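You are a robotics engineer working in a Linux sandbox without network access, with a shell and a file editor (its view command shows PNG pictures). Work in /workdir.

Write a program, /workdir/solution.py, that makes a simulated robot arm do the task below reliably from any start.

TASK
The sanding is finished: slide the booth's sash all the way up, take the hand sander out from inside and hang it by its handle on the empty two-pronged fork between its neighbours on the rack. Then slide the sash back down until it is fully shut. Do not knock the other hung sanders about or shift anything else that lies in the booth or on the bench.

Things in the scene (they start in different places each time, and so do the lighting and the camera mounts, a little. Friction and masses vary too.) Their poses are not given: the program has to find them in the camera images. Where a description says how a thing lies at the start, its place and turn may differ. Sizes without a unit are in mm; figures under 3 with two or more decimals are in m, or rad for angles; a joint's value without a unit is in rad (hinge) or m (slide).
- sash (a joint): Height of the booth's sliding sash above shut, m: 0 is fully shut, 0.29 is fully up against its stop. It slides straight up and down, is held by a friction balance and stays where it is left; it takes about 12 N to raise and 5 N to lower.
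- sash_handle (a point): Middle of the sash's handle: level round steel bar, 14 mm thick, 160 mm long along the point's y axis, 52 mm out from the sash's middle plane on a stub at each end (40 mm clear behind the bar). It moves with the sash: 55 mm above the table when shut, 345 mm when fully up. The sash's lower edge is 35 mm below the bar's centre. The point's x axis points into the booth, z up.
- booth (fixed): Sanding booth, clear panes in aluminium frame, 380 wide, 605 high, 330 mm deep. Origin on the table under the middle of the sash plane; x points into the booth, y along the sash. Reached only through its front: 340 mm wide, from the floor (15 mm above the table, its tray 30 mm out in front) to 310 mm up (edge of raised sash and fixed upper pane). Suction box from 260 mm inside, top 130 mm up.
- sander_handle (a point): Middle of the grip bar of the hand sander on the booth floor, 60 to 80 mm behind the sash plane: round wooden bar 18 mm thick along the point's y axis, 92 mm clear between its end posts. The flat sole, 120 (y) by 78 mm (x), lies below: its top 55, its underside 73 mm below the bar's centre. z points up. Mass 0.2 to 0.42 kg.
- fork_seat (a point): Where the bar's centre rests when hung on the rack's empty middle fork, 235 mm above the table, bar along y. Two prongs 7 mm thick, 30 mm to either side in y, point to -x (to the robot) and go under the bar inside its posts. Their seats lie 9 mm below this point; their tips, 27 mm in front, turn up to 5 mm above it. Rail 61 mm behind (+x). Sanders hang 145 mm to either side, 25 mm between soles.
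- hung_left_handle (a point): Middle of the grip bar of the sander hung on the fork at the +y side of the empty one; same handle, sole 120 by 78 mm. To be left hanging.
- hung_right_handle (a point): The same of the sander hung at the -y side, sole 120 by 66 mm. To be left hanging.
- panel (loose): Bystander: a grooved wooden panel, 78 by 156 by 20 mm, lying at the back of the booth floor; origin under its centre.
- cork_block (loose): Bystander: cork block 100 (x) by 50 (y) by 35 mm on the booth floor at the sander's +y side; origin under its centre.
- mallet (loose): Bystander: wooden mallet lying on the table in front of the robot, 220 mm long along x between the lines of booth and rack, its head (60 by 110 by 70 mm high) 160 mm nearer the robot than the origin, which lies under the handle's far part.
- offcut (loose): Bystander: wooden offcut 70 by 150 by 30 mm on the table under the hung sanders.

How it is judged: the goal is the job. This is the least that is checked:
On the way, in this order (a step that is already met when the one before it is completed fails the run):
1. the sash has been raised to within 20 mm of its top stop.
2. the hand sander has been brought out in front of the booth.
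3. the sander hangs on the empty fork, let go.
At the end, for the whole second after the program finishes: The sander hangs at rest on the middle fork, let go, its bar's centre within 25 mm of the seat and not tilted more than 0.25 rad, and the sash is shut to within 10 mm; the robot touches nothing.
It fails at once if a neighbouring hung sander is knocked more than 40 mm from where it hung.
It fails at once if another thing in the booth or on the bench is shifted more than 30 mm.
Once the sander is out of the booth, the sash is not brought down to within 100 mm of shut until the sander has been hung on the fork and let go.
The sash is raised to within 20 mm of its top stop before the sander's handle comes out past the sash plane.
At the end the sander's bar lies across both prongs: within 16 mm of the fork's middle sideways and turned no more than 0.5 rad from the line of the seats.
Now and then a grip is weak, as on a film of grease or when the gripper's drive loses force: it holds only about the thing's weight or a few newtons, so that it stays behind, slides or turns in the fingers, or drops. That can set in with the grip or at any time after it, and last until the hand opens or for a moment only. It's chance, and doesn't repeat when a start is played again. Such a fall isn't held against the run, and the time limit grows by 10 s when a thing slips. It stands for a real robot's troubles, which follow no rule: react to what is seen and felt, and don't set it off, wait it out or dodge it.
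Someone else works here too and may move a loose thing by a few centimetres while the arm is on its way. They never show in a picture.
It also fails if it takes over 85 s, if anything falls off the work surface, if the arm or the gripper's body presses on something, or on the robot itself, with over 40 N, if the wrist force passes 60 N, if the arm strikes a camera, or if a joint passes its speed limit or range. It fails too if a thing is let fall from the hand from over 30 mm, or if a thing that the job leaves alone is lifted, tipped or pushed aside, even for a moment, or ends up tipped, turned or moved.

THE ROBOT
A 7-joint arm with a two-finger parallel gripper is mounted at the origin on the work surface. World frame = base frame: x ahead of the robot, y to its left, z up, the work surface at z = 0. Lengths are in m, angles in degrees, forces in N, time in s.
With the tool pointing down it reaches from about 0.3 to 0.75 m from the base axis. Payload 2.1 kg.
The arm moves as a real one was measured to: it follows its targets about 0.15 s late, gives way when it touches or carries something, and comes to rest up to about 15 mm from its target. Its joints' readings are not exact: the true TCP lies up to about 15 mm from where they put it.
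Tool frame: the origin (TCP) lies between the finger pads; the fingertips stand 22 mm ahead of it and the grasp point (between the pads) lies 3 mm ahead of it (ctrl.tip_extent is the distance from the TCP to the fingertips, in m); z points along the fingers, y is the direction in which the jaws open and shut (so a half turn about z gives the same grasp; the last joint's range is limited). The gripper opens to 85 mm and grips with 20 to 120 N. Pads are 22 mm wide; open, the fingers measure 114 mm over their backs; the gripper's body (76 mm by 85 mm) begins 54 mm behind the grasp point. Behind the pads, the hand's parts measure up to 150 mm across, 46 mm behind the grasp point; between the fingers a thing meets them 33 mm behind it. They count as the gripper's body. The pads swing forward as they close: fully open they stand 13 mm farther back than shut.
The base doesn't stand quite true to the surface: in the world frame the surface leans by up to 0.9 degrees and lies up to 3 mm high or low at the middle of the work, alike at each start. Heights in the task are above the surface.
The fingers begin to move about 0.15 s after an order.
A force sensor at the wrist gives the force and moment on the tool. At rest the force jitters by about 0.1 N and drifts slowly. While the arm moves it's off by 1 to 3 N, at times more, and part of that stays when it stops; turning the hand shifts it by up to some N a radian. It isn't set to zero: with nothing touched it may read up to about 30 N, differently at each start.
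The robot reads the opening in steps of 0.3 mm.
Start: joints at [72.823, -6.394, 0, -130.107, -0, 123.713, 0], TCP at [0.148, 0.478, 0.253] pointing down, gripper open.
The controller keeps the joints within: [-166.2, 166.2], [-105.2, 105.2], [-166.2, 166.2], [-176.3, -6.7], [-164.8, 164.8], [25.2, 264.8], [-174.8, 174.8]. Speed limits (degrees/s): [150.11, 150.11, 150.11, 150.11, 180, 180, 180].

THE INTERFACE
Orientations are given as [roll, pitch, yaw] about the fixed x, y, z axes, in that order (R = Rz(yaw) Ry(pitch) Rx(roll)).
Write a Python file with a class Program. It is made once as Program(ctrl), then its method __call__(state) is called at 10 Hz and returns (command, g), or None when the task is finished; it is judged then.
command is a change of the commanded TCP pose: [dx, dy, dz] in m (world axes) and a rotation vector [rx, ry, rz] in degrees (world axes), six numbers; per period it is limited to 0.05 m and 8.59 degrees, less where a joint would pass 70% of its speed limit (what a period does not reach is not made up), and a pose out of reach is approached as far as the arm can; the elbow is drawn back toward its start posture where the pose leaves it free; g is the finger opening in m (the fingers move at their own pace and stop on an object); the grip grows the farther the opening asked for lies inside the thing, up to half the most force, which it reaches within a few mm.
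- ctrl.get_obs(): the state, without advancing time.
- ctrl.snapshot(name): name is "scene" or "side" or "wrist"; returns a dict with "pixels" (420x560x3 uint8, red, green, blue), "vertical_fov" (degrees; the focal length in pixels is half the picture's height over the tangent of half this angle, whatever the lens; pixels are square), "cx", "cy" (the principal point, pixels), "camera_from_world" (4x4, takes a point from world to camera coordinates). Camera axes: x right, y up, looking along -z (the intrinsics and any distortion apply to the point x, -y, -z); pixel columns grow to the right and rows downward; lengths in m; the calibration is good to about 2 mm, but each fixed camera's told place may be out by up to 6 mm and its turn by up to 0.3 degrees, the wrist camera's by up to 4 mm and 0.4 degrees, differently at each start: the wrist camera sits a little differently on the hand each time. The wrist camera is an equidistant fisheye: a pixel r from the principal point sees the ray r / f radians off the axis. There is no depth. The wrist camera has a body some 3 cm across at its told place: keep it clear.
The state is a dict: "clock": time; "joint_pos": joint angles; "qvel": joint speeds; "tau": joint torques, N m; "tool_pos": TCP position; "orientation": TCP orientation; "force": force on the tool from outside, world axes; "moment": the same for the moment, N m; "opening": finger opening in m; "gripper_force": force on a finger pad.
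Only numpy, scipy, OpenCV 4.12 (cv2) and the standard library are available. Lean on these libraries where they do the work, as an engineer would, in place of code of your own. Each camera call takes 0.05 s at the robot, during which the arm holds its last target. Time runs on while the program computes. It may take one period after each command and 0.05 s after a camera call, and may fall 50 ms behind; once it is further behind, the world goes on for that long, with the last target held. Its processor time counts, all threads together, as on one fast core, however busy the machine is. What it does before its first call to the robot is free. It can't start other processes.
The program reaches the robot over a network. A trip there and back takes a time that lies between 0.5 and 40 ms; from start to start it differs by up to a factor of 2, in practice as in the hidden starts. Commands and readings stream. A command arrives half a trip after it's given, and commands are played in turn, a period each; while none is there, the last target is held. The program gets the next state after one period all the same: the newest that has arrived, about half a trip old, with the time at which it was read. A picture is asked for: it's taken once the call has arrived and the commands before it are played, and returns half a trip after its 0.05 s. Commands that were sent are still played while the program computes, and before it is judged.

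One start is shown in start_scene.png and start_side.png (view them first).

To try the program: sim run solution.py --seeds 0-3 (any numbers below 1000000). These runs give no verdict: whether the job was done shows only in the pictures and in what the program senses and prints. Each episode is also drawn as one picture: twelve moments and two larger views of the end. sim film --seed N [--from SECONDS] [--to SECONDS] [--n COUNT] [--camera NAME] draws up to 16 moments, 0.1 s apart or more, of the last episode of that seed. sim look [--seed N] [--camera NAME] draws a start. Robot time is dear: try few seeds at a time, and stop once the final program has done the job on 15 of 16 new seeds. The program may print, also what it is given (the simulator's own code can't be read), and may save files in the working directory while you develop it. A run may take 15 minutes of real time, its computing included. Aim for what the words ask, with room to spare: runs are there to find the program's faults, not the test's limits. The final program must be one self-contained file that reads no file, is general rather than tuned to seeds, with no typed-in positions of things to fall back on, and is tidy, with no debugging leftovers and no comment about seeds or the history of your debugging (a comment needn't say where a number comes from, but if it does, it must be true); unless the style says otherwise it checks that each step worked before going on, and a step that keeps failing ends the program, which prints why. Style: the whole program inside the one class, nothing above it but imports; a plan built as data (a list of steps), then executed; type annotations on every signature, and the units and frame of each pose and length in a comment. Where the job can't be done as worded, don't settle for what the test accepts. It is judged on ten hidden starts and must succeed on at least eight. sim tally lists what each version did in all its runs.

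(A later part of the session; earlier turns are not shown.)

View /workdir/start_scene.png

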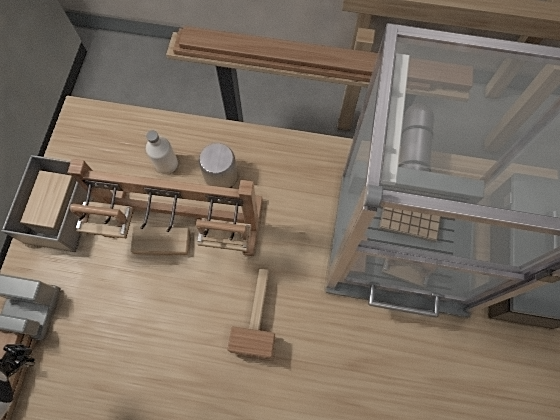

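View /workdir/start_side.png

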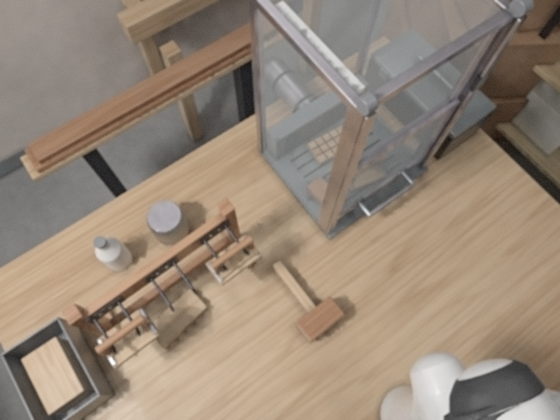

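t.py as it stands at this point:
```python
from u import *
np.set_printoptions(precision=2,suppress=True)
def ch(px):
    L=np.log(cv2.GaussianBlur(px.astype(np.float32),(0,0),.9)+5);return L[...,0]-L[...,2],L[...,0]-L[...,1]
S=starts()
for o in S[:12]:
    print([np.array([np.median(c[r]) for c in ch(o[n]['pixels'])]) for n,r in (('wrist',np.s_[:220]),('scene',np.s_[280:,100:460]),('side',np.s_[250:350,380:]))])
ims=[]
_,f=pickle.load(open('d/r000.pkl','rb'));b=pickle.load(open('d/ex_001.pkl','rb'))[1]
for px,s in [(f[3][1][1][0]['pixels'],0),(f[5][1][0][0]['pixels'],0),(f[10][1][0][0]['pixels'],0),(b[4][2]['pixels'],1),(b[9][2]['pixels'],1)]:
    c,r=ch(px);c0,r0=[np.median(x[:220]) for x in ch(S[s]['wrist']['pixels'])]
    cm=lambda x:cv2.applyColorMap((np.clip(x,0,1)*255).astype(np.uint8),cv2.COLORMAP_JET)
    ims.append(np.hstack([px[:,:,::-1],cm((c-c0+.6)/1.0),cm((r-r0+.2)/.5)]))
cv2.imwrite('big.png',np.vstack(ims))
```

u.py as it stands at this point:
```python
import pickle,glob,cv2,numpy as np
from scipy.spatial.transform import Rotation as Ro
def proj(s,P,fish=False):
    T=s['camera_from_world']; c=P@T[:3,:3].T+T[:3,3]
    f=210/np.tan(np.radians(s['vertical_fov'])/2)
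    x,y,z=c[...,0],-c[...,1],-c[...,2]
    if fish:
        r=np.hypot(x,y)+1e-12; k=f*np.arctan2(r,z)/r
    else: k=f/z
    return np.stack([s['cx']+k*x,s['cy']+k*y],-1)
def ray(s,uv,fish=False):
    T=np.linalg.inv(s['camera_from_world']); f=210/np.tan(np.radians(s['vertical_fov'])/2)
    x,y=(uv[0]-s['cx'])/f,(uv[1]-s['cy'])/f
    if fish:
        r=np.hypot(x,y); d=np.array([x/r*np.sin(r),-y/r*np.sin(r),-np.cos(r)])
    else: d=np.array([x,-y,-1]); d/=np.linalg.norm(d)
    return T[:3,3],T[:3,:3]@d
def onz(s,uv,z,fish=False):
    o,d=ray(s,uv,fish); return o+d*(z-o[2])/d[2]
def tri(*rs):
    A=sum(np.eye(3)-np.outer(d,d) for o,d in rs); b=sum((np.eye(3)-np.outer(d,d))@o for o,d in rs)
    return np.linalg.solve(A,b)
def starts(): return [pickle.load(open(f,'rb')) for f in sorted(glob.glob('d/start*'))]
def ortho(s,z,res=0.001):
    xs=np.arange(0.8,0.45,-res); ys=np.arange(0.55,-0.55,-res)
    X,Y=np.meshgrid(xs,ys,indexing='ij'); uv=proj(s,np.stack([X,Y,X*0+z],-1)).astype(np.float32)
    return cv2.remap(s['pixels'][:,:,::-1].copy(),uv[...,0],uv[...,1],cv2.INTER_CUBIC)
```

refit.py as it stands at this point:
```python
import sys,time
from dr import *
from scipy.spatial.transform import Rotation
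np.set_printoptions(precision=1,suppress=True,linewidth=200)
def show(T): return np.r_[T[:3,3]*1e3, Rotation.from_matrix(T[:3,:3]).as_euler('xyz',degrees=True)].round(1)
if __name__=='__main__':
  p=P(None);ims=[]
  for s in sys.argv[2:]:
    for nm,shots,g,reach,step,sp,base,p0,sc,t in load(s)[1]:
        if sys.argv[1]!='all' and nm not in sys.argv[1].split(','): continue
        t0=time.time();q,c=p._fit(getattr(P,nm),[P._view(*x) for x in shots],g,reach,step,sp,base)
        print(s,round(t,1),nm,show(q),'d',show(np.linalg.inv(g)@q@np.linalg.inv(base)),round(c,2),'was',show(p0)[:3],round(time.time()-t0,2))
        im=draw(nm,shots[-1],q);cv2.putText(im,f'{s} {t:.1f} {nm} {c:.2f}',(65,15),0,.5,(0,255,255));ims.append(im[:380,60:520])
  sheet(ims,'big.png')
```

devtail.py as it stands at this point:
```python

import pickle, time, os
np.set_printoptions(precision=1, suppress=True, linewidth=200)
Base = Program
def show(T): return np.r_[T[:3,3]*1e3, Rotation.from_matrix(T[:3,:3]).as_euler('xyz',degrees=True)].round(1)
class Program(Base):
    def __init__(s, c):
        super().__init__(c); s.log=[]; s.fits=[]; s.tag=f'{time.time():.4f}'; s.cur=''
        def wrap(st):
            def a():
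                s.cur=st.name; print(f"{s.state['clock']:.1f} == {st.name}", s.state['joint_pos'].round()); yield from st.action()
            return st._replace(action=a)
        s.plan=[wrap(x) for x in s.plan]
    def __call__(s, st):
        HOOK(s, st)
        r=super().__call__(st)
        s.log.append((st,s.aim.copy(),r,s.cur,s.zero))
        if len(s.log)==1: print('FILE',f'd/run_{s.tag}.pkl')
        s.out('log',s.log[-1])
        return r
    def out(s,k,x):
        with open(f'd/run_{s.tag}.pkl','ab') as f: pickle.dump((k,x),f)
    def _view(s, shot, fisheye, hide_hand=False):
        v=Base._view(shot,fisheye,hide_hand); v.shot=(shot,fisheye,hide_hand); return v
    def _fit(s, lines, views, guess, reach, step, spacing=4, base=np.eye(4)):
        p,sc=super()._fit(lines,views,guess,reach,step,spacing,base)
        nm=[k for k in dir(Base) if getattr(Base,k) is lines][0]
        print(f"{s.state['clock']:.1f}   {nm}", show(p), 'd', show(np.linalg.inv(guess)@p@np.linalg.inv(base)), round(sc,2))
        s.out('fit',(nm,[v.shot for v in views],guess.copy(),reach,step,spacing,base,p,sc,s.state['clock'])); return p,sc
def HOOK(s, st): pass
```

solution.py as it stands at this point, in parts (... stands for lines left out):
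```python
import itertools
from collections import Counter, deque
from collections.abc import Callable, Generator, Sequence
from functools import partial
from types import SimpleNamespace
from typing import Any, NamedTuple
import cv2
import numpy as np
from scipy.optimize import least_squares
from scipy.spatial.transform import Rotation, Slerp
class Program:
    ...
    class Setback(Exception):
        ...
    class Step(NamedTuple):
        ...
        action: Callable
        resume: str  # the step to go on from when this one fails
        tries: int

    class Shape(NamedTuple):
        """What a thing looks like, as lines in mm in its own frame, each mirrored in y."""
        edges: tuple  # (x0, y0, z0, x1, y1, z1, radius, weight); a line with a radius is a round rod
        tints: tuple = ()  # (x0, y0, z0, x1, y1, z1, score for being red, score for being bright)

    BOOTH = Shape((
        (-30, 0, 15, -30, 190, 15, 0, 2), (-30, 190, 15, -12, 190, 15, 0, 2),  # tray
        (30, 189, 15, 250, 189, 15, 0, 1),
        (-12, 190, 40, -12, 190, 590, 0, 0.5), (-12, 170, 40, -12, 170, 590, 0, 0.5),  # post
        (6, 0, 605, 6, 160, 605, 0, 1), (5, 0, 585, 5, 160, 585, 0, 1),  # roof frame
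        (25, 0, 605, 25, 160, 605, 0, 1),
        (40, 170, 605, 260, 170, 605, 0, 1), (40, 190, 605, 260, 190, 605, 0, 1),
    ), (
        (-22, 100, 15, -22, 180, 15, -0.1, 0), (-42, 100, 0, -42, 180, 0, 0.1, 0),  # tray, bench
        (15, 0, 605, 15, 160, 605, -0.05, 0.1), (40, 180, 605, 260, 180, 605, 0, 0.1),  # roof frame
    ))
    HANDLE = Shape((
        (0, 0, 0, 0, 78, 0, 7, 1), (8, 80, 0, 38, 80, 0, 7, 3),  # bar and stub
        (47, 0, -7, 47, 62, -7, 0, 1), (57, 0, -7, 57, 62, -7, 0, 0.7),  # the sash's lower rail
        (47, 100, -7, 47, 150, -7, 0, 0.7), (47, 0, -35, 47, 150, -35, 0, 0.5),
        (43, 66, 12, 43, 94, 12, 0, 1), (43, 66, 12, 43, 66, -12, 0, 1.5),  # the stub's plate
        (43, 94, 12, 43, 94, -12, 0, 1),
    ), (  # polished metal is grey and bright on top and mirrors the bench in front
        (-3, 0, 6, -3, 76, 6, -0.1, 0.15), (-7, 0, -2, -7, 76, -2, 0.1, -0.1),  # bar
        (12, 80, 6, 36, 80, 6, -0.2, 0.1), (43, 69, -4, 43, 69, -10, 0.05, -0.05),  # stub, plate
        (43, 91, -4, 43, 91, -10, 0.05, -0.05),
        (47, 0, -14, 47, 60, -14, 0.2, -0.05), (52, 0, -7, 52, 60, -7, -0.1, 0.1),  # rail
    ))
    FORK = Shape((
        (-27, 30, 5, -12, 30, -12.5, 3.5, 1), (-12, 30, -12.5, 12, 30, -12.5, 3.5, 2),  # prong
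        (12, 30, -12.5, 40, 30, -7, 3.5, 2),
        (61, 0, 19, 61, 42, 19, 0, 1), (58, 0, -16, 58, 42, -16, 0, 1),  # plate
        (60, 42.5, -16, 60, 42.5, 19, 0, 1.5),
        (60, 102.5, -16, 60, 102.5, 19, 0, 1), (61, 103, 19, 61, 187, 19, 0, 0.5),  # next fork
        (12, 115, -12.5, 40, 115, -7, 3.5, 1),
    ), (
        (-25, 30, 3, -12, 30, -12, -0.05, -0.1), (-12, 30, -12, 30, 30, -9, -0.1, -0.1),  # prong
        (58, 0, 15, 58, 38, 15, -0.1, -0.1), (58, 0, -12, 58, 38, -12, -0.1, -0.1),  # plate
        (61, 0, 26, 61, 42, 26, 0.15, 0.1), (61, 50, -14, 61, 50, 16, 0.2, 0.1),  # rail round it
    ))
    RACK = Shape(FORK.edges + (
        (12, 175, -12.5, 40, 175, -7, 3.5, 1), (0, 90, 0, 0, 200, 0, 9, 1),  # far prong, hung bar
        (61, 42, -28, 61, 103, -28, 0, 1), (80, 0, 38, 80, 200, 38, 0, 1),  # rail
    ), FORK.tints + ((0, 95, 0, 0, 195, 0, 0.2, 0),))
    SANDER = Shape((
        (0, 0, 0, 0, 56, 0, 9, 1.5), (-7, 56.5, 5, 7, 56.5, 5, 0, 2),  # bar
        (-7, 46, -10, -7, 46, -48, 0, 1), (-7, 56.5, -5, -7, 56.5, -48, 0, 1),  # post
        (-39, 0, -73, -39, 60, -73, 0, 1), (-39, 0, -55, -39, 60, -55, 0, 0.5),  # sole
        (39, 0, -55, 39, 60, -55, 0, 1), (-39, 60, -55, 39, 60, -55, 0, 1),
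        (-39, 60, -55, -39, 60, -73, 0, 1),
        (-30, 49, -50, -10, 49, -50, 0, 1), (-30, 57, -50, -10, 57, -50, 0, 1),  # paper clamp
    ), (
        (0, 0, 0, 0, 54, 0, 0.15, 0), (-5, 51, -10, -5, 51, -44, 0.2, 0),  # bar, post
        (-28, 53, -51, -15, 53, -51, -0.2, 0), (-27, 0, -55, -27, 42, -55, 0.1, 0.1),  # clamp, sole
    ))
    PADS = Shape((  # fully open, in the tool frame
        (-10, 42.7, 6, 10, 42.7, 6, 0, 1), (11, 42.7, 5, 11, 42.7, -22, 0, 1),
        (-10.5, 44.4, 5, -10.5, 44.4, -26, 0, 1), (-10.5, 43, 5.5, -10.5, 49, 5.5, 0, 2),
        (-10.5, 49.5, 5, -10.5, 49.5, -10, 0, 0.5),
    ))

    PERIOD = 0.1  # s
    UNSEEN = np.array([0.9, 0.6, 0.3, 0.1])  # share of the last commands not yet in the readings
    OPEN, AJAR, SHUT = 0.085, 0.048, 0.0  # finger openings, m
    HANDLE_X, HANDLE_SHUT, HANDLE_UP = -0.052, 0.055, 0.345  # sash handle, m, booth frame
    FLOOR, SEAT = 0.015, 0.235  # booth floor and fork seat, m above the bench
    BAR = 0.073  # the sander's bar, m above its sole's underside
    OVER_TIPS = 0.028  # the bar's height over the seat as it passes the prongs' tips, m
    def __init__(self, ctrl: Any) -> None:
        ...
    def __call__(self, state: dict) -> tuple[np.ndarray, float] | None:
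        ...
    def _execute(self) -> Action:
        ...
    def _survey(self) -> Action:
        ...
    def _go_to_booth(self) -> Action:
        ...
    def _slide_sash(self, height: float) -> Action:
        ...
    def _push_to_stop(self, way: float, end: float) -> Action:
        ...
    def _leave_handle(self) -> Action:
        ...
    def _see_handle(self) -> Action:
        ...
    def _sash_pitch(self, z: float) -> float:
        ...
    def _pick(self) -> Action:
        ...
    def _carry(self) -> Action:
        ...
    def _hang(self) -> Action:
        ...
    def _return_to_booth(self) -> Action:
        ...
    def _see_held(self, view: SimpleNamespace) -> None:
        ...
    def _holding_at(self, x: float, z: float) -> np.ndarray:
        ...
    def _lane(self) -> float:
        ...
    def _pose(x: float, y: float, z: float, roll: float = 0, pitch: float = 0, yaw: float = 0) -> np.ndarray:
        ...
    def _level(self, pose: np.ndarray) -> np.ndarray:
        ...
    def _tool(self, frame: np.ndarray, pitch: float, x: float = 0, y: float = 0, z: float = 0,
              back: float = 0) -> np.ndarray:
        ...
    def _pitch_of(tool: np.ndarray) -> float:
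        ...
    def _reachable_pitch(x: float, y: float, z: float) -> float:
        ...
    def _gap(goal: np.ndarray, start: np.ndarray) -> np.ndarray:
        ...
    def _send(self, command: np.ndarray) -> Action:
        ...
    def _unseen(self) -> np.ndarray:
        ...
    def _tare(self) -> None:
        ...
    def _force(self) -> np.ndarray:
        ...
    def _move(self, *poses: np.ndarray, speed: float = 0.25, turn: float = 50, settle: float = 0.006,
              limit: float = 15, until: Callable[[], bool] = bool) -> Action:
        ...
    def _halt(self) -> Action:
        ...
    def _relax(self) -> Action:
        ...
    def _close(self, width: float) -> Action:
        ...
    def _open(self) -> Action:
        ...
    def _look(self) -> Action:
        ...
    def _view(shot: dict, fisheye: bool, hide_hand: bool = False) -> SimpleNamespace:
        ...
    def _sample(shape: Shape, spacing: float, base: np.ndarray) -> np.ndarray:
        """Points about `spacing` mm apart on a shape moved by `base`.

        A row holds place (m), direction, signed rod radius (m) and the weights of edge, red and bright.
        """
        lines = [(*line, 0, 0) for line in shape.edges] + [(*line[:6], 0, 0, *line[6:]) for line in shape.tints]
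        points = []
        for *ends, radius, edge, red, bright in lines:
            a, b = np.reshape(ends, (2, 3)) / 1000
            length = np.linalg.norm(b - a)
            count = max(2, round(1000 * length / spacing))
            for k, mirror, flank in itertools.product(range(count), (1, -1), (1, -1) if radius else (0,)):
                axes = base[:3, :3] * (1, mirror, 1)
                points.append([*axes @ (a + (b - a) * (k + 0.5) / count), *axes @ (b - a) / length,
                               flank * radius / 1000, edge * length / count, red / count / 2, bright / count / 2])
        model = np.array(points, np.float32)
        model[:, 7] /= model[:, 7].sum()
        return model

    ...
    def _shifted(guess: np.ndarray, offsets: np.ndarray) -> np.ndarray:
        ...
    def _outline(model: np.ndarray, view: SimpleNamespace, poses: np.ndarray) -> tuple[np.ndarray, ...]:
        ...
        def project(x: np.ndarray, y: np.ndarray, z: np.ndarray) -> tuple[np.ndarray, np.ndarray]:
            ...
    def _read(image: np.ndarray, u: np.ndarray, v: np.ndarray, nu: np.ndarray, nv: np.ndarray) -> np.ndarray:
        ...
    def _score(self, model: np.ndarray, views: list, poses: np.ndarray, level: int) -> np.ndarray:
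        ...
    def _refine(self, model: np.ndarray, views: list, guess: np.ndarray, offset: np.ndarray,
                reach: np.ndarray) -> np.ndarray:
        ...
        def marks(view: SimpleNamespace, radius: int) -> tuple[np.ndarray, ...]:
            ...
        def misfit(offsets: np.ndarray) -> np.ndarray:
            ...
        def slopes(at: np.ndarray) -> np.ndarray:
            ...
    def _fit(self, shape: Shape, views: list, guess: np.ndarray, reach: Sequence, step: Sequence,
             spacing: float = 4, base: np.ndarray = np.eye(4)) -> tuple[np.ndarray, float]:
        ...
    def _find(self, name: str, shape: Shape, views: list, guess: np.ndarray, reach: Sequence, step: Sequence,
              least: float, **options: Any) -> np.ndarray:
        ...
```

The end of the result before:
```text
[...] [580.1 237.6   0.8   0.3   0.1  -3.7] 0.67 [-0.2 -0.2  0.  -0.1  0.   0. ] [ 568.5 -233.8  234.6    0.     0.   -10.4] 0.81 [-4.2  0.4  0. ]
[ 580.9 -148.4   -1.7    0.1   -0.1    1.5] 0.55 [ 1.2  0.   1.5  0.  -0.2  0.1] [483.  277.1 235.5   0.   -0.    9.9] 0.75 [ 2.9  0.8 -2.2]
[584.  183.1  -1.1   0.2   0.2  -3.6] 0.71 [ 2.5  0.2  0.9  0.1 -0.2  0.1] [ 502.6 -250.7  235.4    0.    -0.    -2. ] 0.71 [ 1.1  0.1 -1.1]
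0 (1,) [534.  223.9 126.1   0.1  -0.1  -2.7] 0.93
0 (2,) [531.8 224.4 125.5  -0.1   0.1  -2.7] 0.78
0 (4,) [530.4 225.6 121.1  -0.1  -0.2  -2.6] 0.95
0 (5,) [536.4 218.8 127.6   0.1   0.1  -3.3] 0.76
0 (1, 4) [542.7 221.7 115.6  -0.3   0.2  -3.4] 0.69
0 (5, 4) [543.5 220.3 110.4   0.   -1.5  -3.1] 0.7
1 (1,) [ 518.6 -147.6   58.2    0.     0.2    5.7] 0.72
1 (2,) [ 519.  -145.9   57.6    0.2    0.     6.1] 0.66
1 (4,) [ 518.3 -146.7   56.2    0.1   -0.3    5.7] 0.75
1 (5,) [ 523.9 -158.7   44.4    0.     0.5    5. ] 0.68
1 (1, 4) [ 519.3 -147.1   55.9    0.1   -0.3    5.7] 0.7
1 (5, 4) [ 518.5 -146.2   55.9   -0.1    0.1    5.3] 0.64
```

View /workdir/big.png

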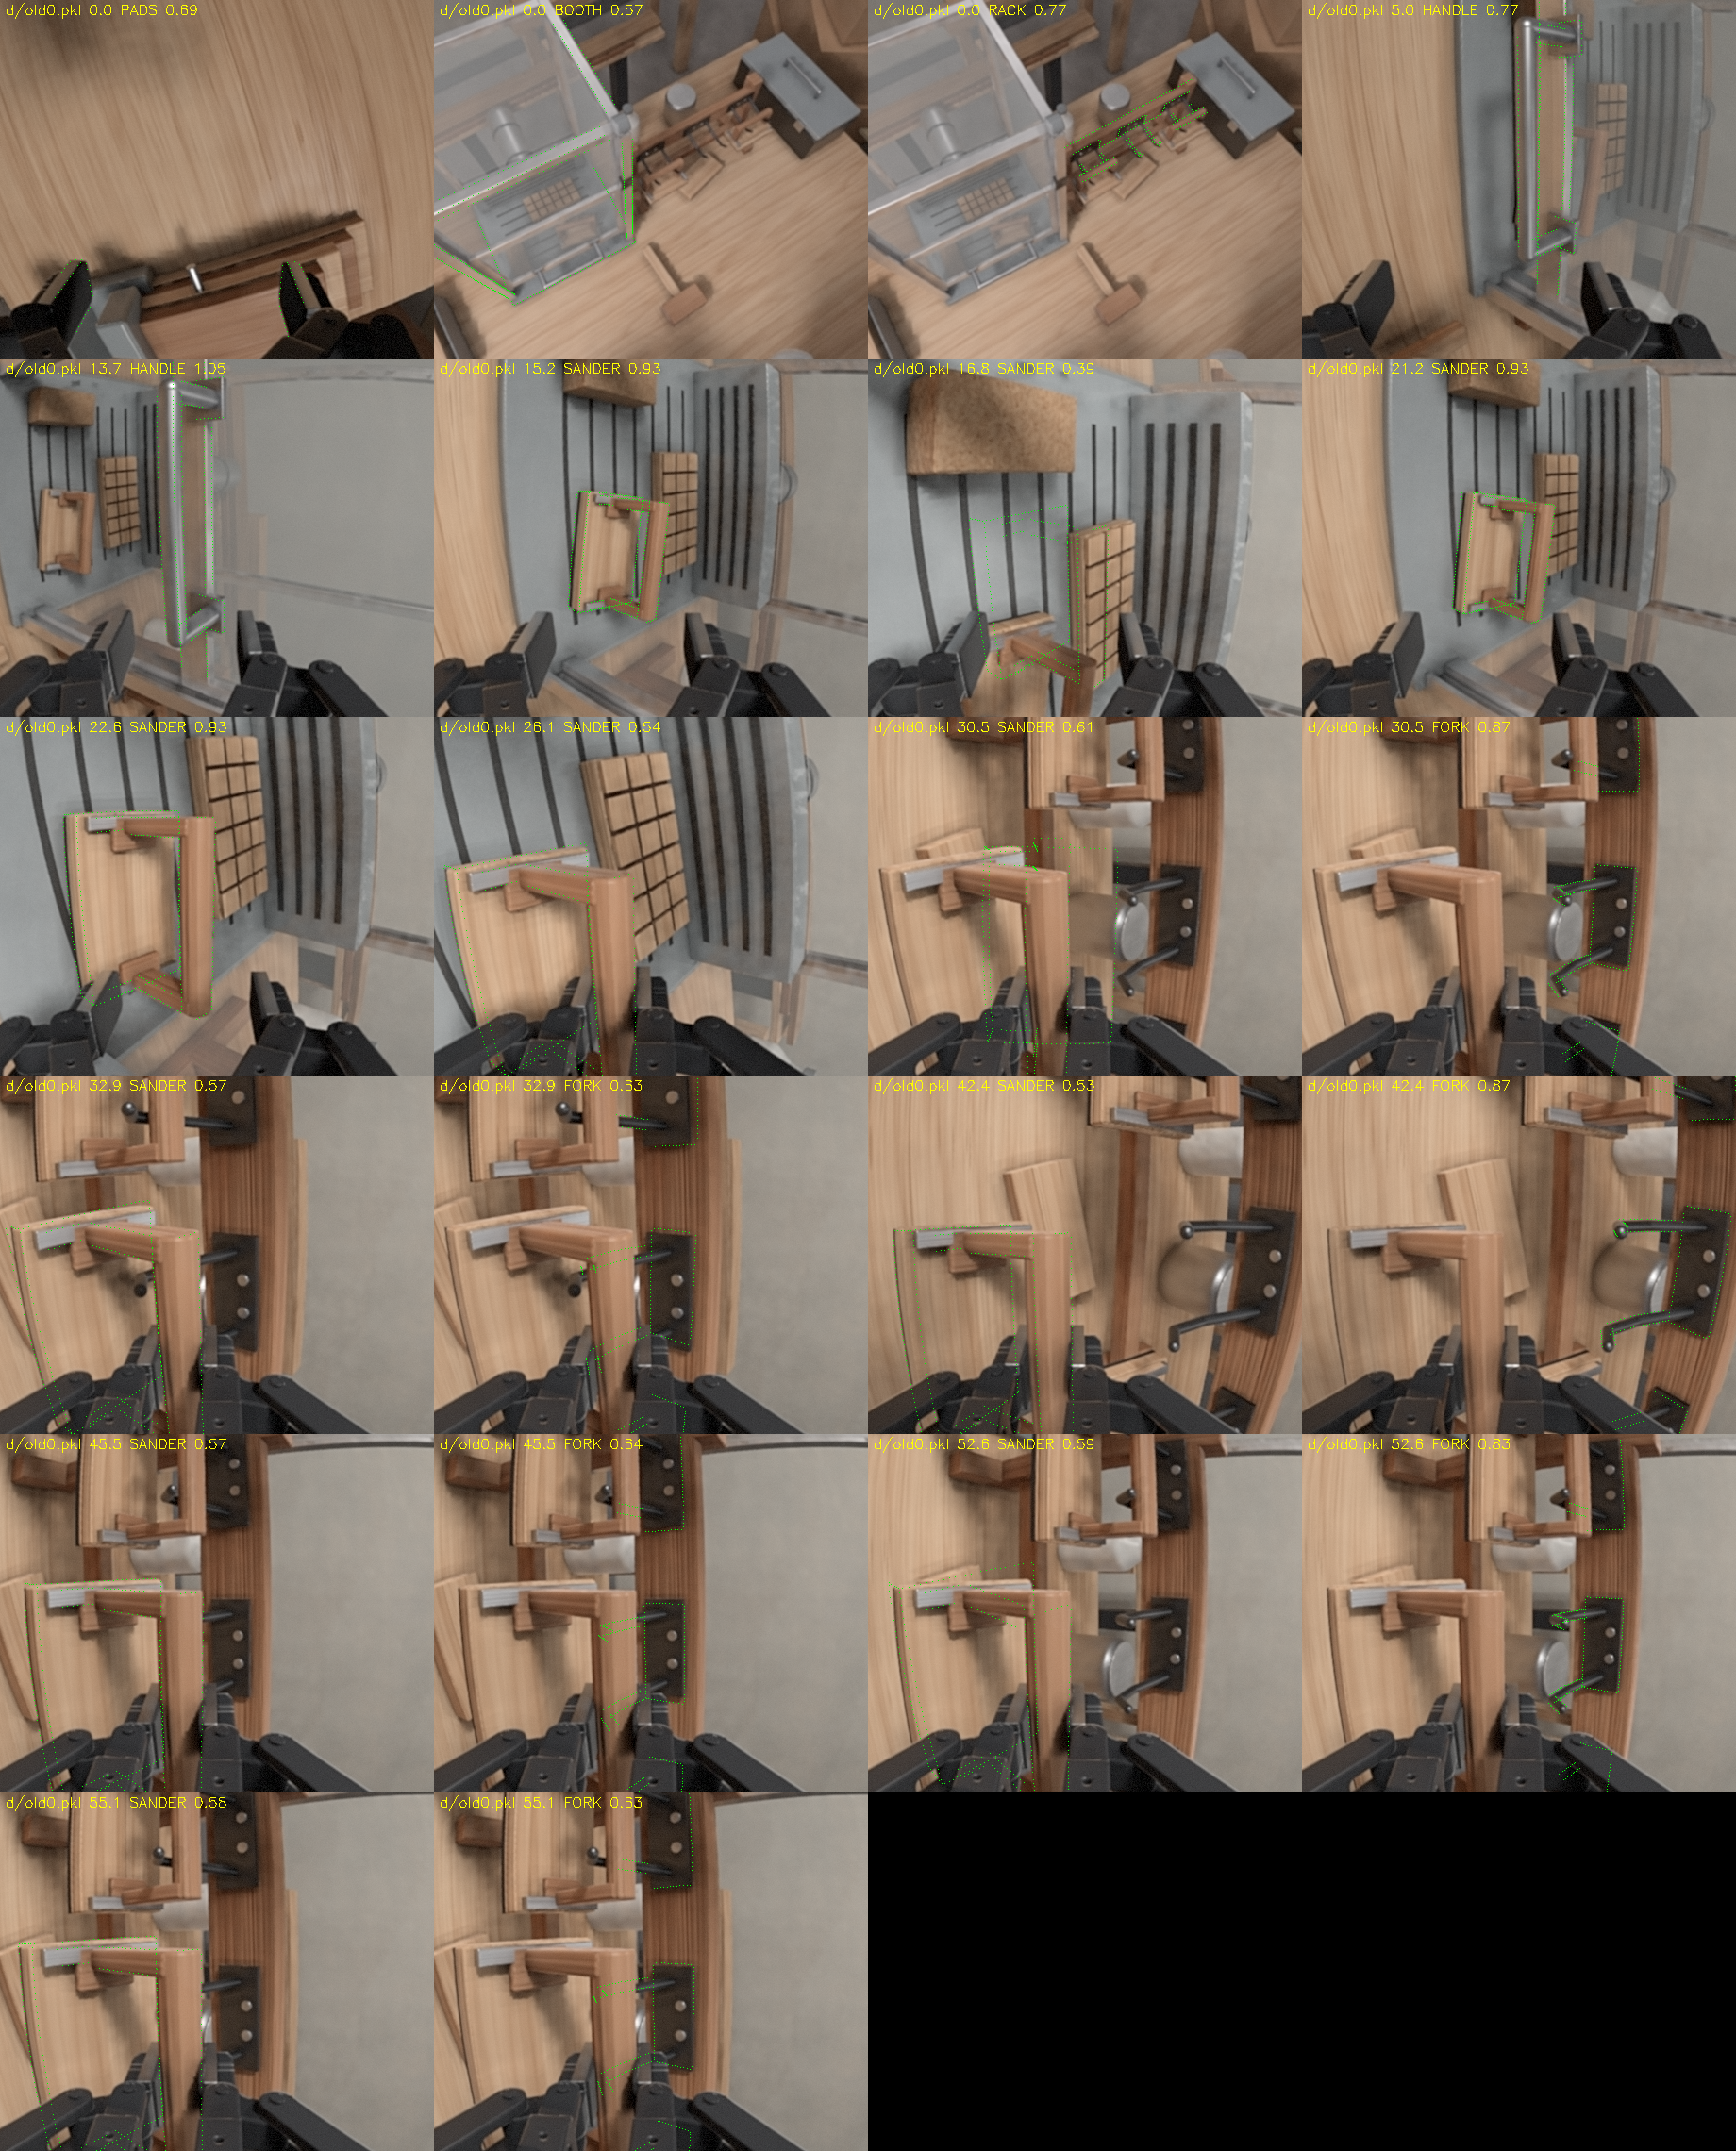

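```bash
cd /workdir; cat > t.py <<'E'
from refit import *
p=P(None);f=load('d/old0.pkl')[1];ims=[]
for i,(x0,y0) in ((8,(120,80)),(9,(60,110))):
    nm,shots,g,reach,step,sp,base,p0,sc,t=f[i];v=P._view(*shots[0]);q,c=p._fit(P.SANDER,[v],g,reach,step,sp,base)
    k=5;im=cv2.resize(shots[0][0]['pixels'][y0:y0+240,x0:x0+220,::-1],None,fx=k,fy=k,interpolation=cv2.INTER_CUBIC)
    u,w,_,_=P._outline(P._sample(P.Shape(P.SANDER.edges),2,np.eye(4)),v,q[None])
    for a,b in zip(u[0],w[0]): cv2.circle(im,(int((a-x0+.5)*k),int((b-y0+.5)*k)),1,(0,255,0),-1)
    ims.append(im)
cv2.imwrite('big.png',np.hstack(ims))
E
python3 t.py
```

View /workdir/big.png

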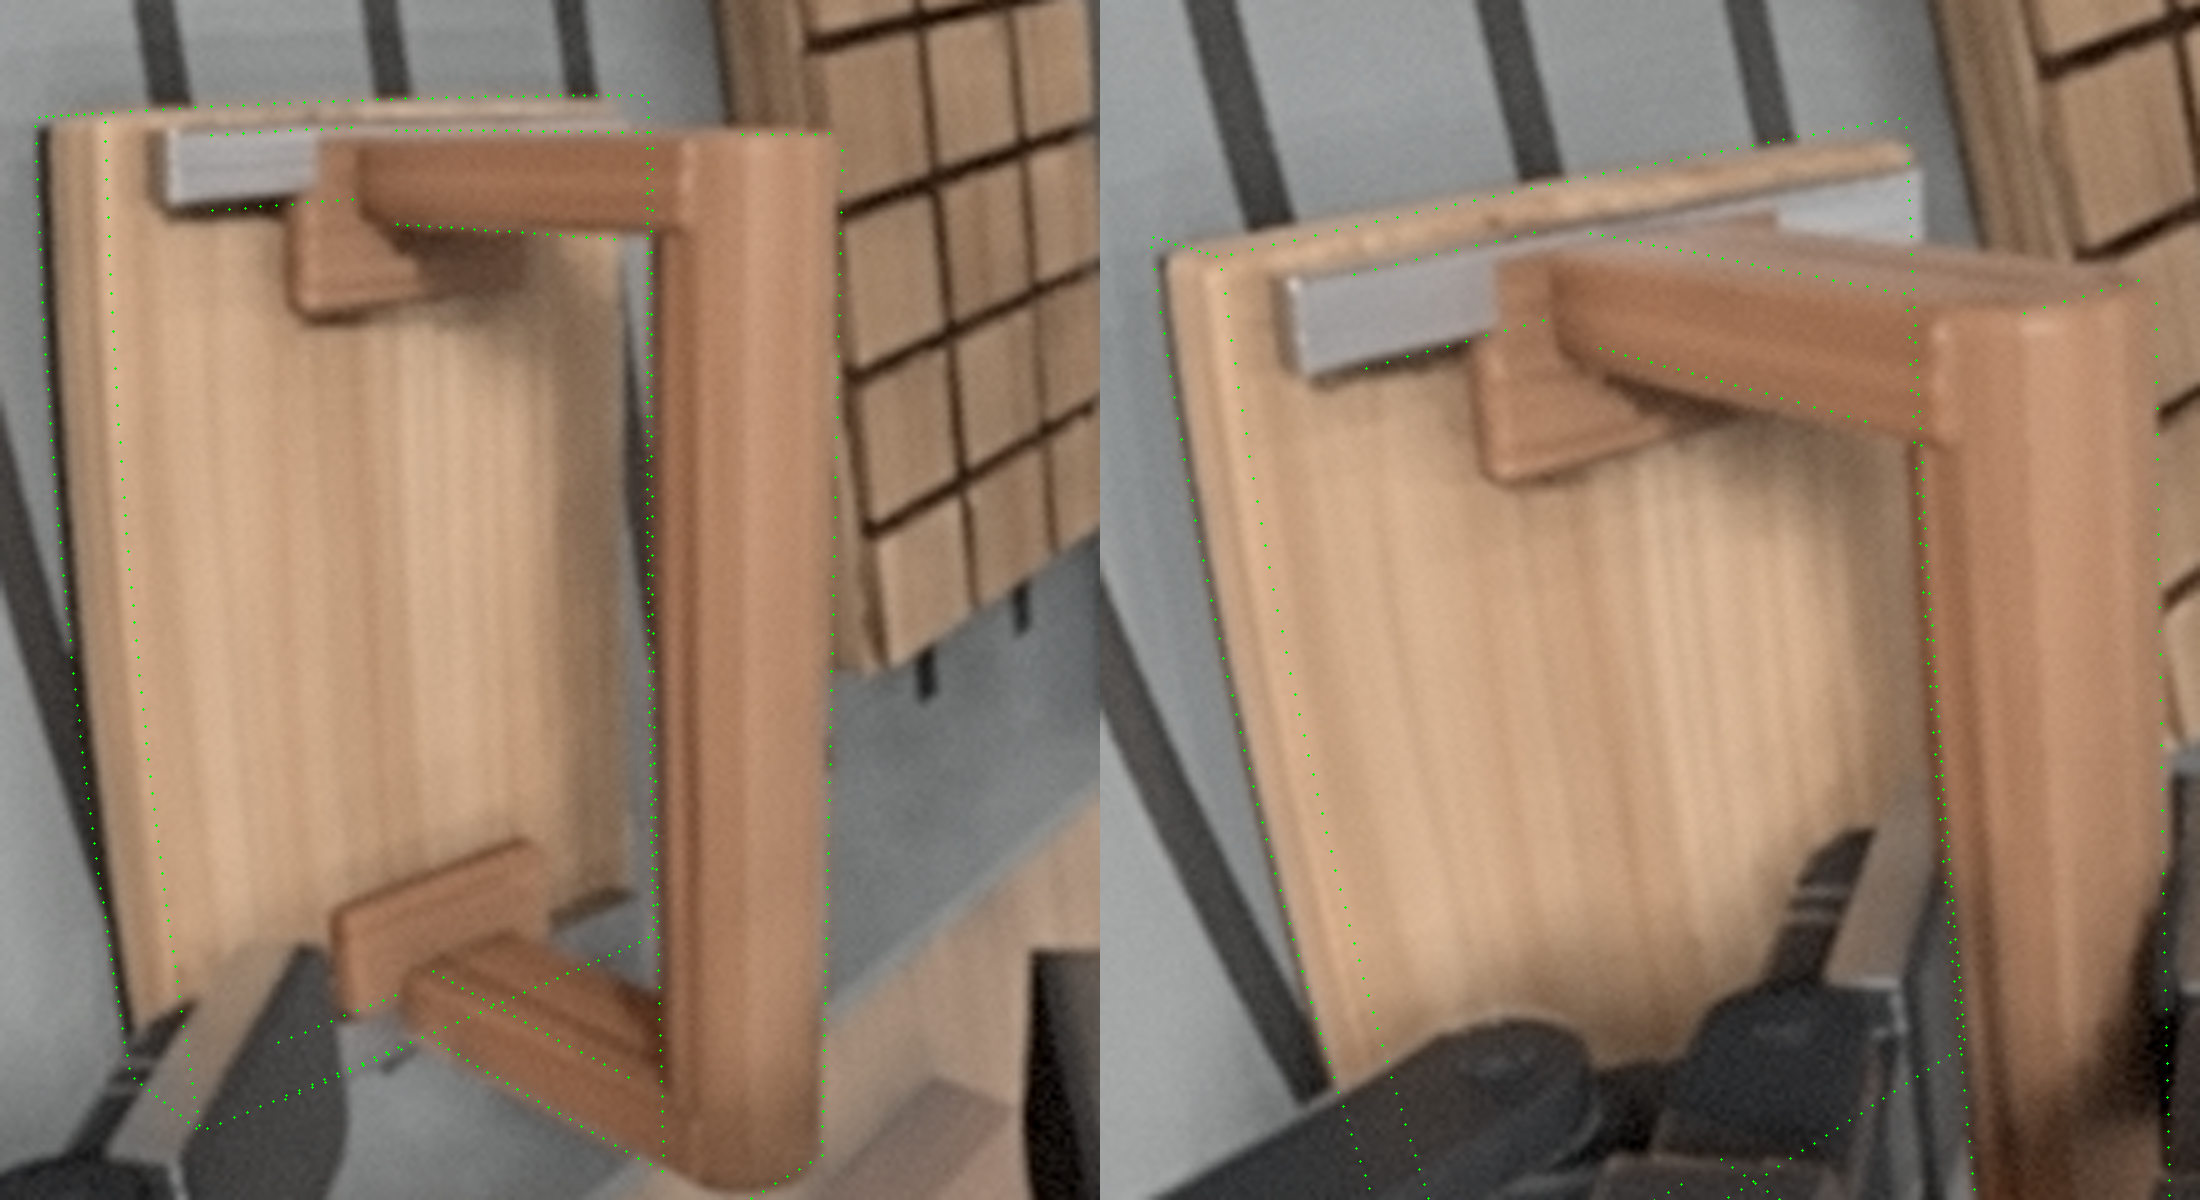

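```bash
cd /workdir; cat > t.py <<'E'
from refit import *
from u import ray
p=P(None);f=load('d/old0.pkl')[1]
for i,(x0,y0),pts in ((8,(120,80),[('clamp out',168,130,2,-51),('clamp in',172,207,2,-51),('foot',300,305,2,-52),('farfoot f',340,912,2,-52),('farfoot b',525,840,2,-52),('back',622,500,2,-55),('back',618,105,2,-55),('post in',500,228,0,-6),('post out',500,140,0,-7),('post bot',365,205,2,-52),('farpost out',550,1105,0,-8),('farpost in',540,1030,0,-8),('farpost back',590,985,0,8),('paper',42,300,2,-72),('paper in',55,300,0,-39),('top front',120,300,2,-55)]),
  (9,(60,110),[('clamp out',192,280,2,-51),('clamp in',208,372,2,-51),('clamp back',820,175,2,-51),('foot',395,470,2,-52),('sole',500,195,2,-55),('sole back',808,145,2,-55),('post back',850,258,0,7),('post in',680,405,0,-6),('post out',680,295,0,-7)])):
    nm,shots,g,reach,step,sp,base,p0,sc,t=f[i];v=P._view(*shots[0]);q,c=p._fit(P.SANDER,[v],g,reach,step,sp,base);I=np.linalg.inv(q)
    for n,x,y,ax,val in pts:
        o,d=ray(shots[0][0],((x+.5)/5-.5+x0,(y+.5)/5-.5+y0),True);o=(I[:3,:3]@o+I[:3,3])*1e3;d=I[:3,:3]@d;print(n,o+d*(val-o[ax])/d[ax])
E
python3 t.py
```

```text
clamp out [-33.6  57.8 -51. ]
clamp in [-33.4  49.7 -51. ]
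foot [-17.   37.5 -52. ]
farfoot f [-16.8 -36.1 -52. ]
farfoot b [ 13.1 -35.6 -52. ]
back [ 34.4   6.2 -55. ]
back [ 33.8  58.7 -55. ]
post in [ -6.   46.2 -29.8]
post out [ -7.   55.5 -28.5]
post bot [ -7.9  48.  -52. ]
farpost out [ -8.  -55.1 -24. ]
farpost in [ -8.  -45.1 -25. ]
farpost back [  8.  -48.6 -34.1]
paper [-39.5  39.3 -72. ]
paper in [-39.   39.4 -69.5]
top front [-38.   40.1 -55. ]
clamp out [-34.3  57.5 -51. ]
clamp in [-34.   49.7 -51. ]
clamp back [ 37.   54.4 -51. ]
foot [-16.6  36.1 -52. ]
sole [ -0.5  58.  -55. ]
sole back [ 39.1  57.  -55. ]
post back [  7.   55.3 -15.6]
post in [ -6.   44.9 -22.5]
post out [ -7.   54.4 -20.3]
```

```bash
cd /workdir; python3 - <<'E'
s=open('solution.py').read()
a=s.index("    SANDER = Shape");b=s.index("    PADS = Shape")
s=s[:a]+'''    SANDER = Shape((
        (0, 0, 0, 0, 55, 0, 8.8, 1.5), (-7, 55.5, 5, 7, 55.5, 5, 0, 2),  # bar
        (-6, 45.5, -10, -6, 45.5, -48, 0, 1), (-7, 55.5, -5, -7, 55.5, -48, 0, 1),  # post
        (-17, 37, -52, -17, 48, -52, 0, 1), (-17, 37, -52, 0, 37, -52, 0, 1),  # the post's foot
        (-39, 0, -72, -39, 59, -72, 0, 1), (37, 0, -55, 37, 59, -55, 0, 1),  # sole
        (-37, 59.3, -55, 37, 59.3, -55, 0, 1), (-39, 59.3, -55, -39, 59.3, -72, 0, 1),
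        (-33, 49.5, -51, -17, 49.5, -51, 0, 1.5), (-33, 57, -51, -17, 57, -51, 0, 1.5),  # paper clamp
        (-34, 49.5, -51, -34, 57, -51, 0, 2),
    ), (
        (0, 0, 0, 0, 54, 0, 0.15, 0), (-5, 51, -10, -5, 51, -44, 0.2, 0),  # bar, post
        (-31, 53, -51, -19, 53, -51, -0.2, 0), (-27, 0, -55, -27, 42, -55, 0.1, 0.1),  # clamp, sole
        (-15, 42, -52, -8, 42, -52, 0.1, -0.05),  # the post's foot
    ))
'''+s[b:]
s=s.replace("score for being bright)\n","score for being bright)\n        halves: tuple = (1, -1)  # the signs of y to use\n").replace("range(count), (1, -1), (1, -1) if","range(count), shape.halves, (1, -1) if").replace("red / count / 2, bright / count / 2])","red / count, bright / count])").replace("        model[:, 7] /= model[:, 7].sum()\n","        model[:, 7] /= model[:, 7].sum()\n        model[:, 8:] /= len(shape.halves)\n")
open('solution.py','w').write(s)
s=open('refit.py').read()
s=s.replace("p._fit(getattr(P,nm),","p._fit(getattr(P,nm)._replace(halves=(1,-1) if np.allclose(base,np.eye(4)) else (-np.sign(base[0,1]),)),");open('refit.py','w').write(s)
s=open('devtail.py').read().replace("getattr(Base,k) is lines","isinstance(getattr(Base,k),Base.Shape) and getattr(Base,k).edges is lines.edges");open('devtail.py','w').write(s)
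E
export OMP_NUM_THREADS=1; python3 refit.py SANDER d/old0.pkl
```

View /workdir/big.png

```text
d/old0.pkl 15.2 SANDER [651.9 160.1  89.2  -0.4   0.1 -13.9] d [-10.  -58.9   3.3  -0.4   0.1 -11.2] 1.06 was [673.6 269.2  67.2] 0.32
d/old0.pkl 16.8 SANDER [710.1 211.4  67.3  -0.2  -0.5  -1.7] d [ 40.1 -55.5   0.1  -0.2  -0.5   1.9] 0.36 was [662.5 260.2  56.8] 0.14
d/old0.pkl 21.2 SANDER [652.1 160.1  88.3  -0.3  -0.1 -13.7] d [ -9.8 -58.9   2.4  -0.3  -0.1 -10.9] 1.06 was [653.9 159.2  86.7] 0.3
d/old0.pkl 22.6 SANDER [653.9 158.2  88.1  -0.4   0.1 -14.2] d [ 0.2 -1.   1.4 -0.4  0.1 -0.8] 1.04 was [654.3 157.5  88. ] 0.14
d/old0.pkl 26.1 SANDER [654.6 159.5 107.1   2.3  -0.9 -12.9] d [ 0.7  0.6  3.1  0.4 -1.7 -0.3] 0.98 was [657.8 156.3 103.5] 0.13
d/old0.pkl 30.5 SANDER [ 487.3 -234.8  240.1   -0.3   -3.    -0.7] d [ 0.8  0.4  0.6  2.8  0.7 -0. ] 1.04 was [ 495.7 -237.4  233.2] 0.13
d/old0.pkl 32.9 SANDER [ 557.3 -231.7  268.9   -0.6   -3.9   -2.5] d [ 0.5  0.3 -0.2  4.1  1.1 -0. ] 1.01 was [ 570.8 -206.1  258.4] 0.12
d/old0.pkl 42.4 SANDER [ 497.5 -261.6  231.2   -8.2   18.8   -6.3] d [  1.2   0.6   2.1 -19.3   8.8  -0.2] 0.97 was [ 511.4 -267.4  206.5] 0.13
d/old0.pkl 45.5 SANDER [ 515.2 -236.5  270.8    2.5  -11.5   -0. ] d [ 3.2  0.9  8.5 11.1 -1.8 -0.2] 1.08 was [ 530.1 -236.1  264.5] 0.13
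d/old0.pkl 52.6 SANDER [ 478.7 -237.   237.5    1.3   -4.7    0.8] d [ 3.4  0.7 10.   4.2 -1.  -0.1] 1.05 was [ 492.2 -238.5  229.6] 0.13
d/old0.pkl 55.1 SANDER [ 532.3 -229.2  274.8    1.2   -4.6   -1.1] d [ 1.8  0.7  3.3  5.1 -1.8 -0.1] 1.07 was [ 535.9 -229.6  272. ] 0.13
```

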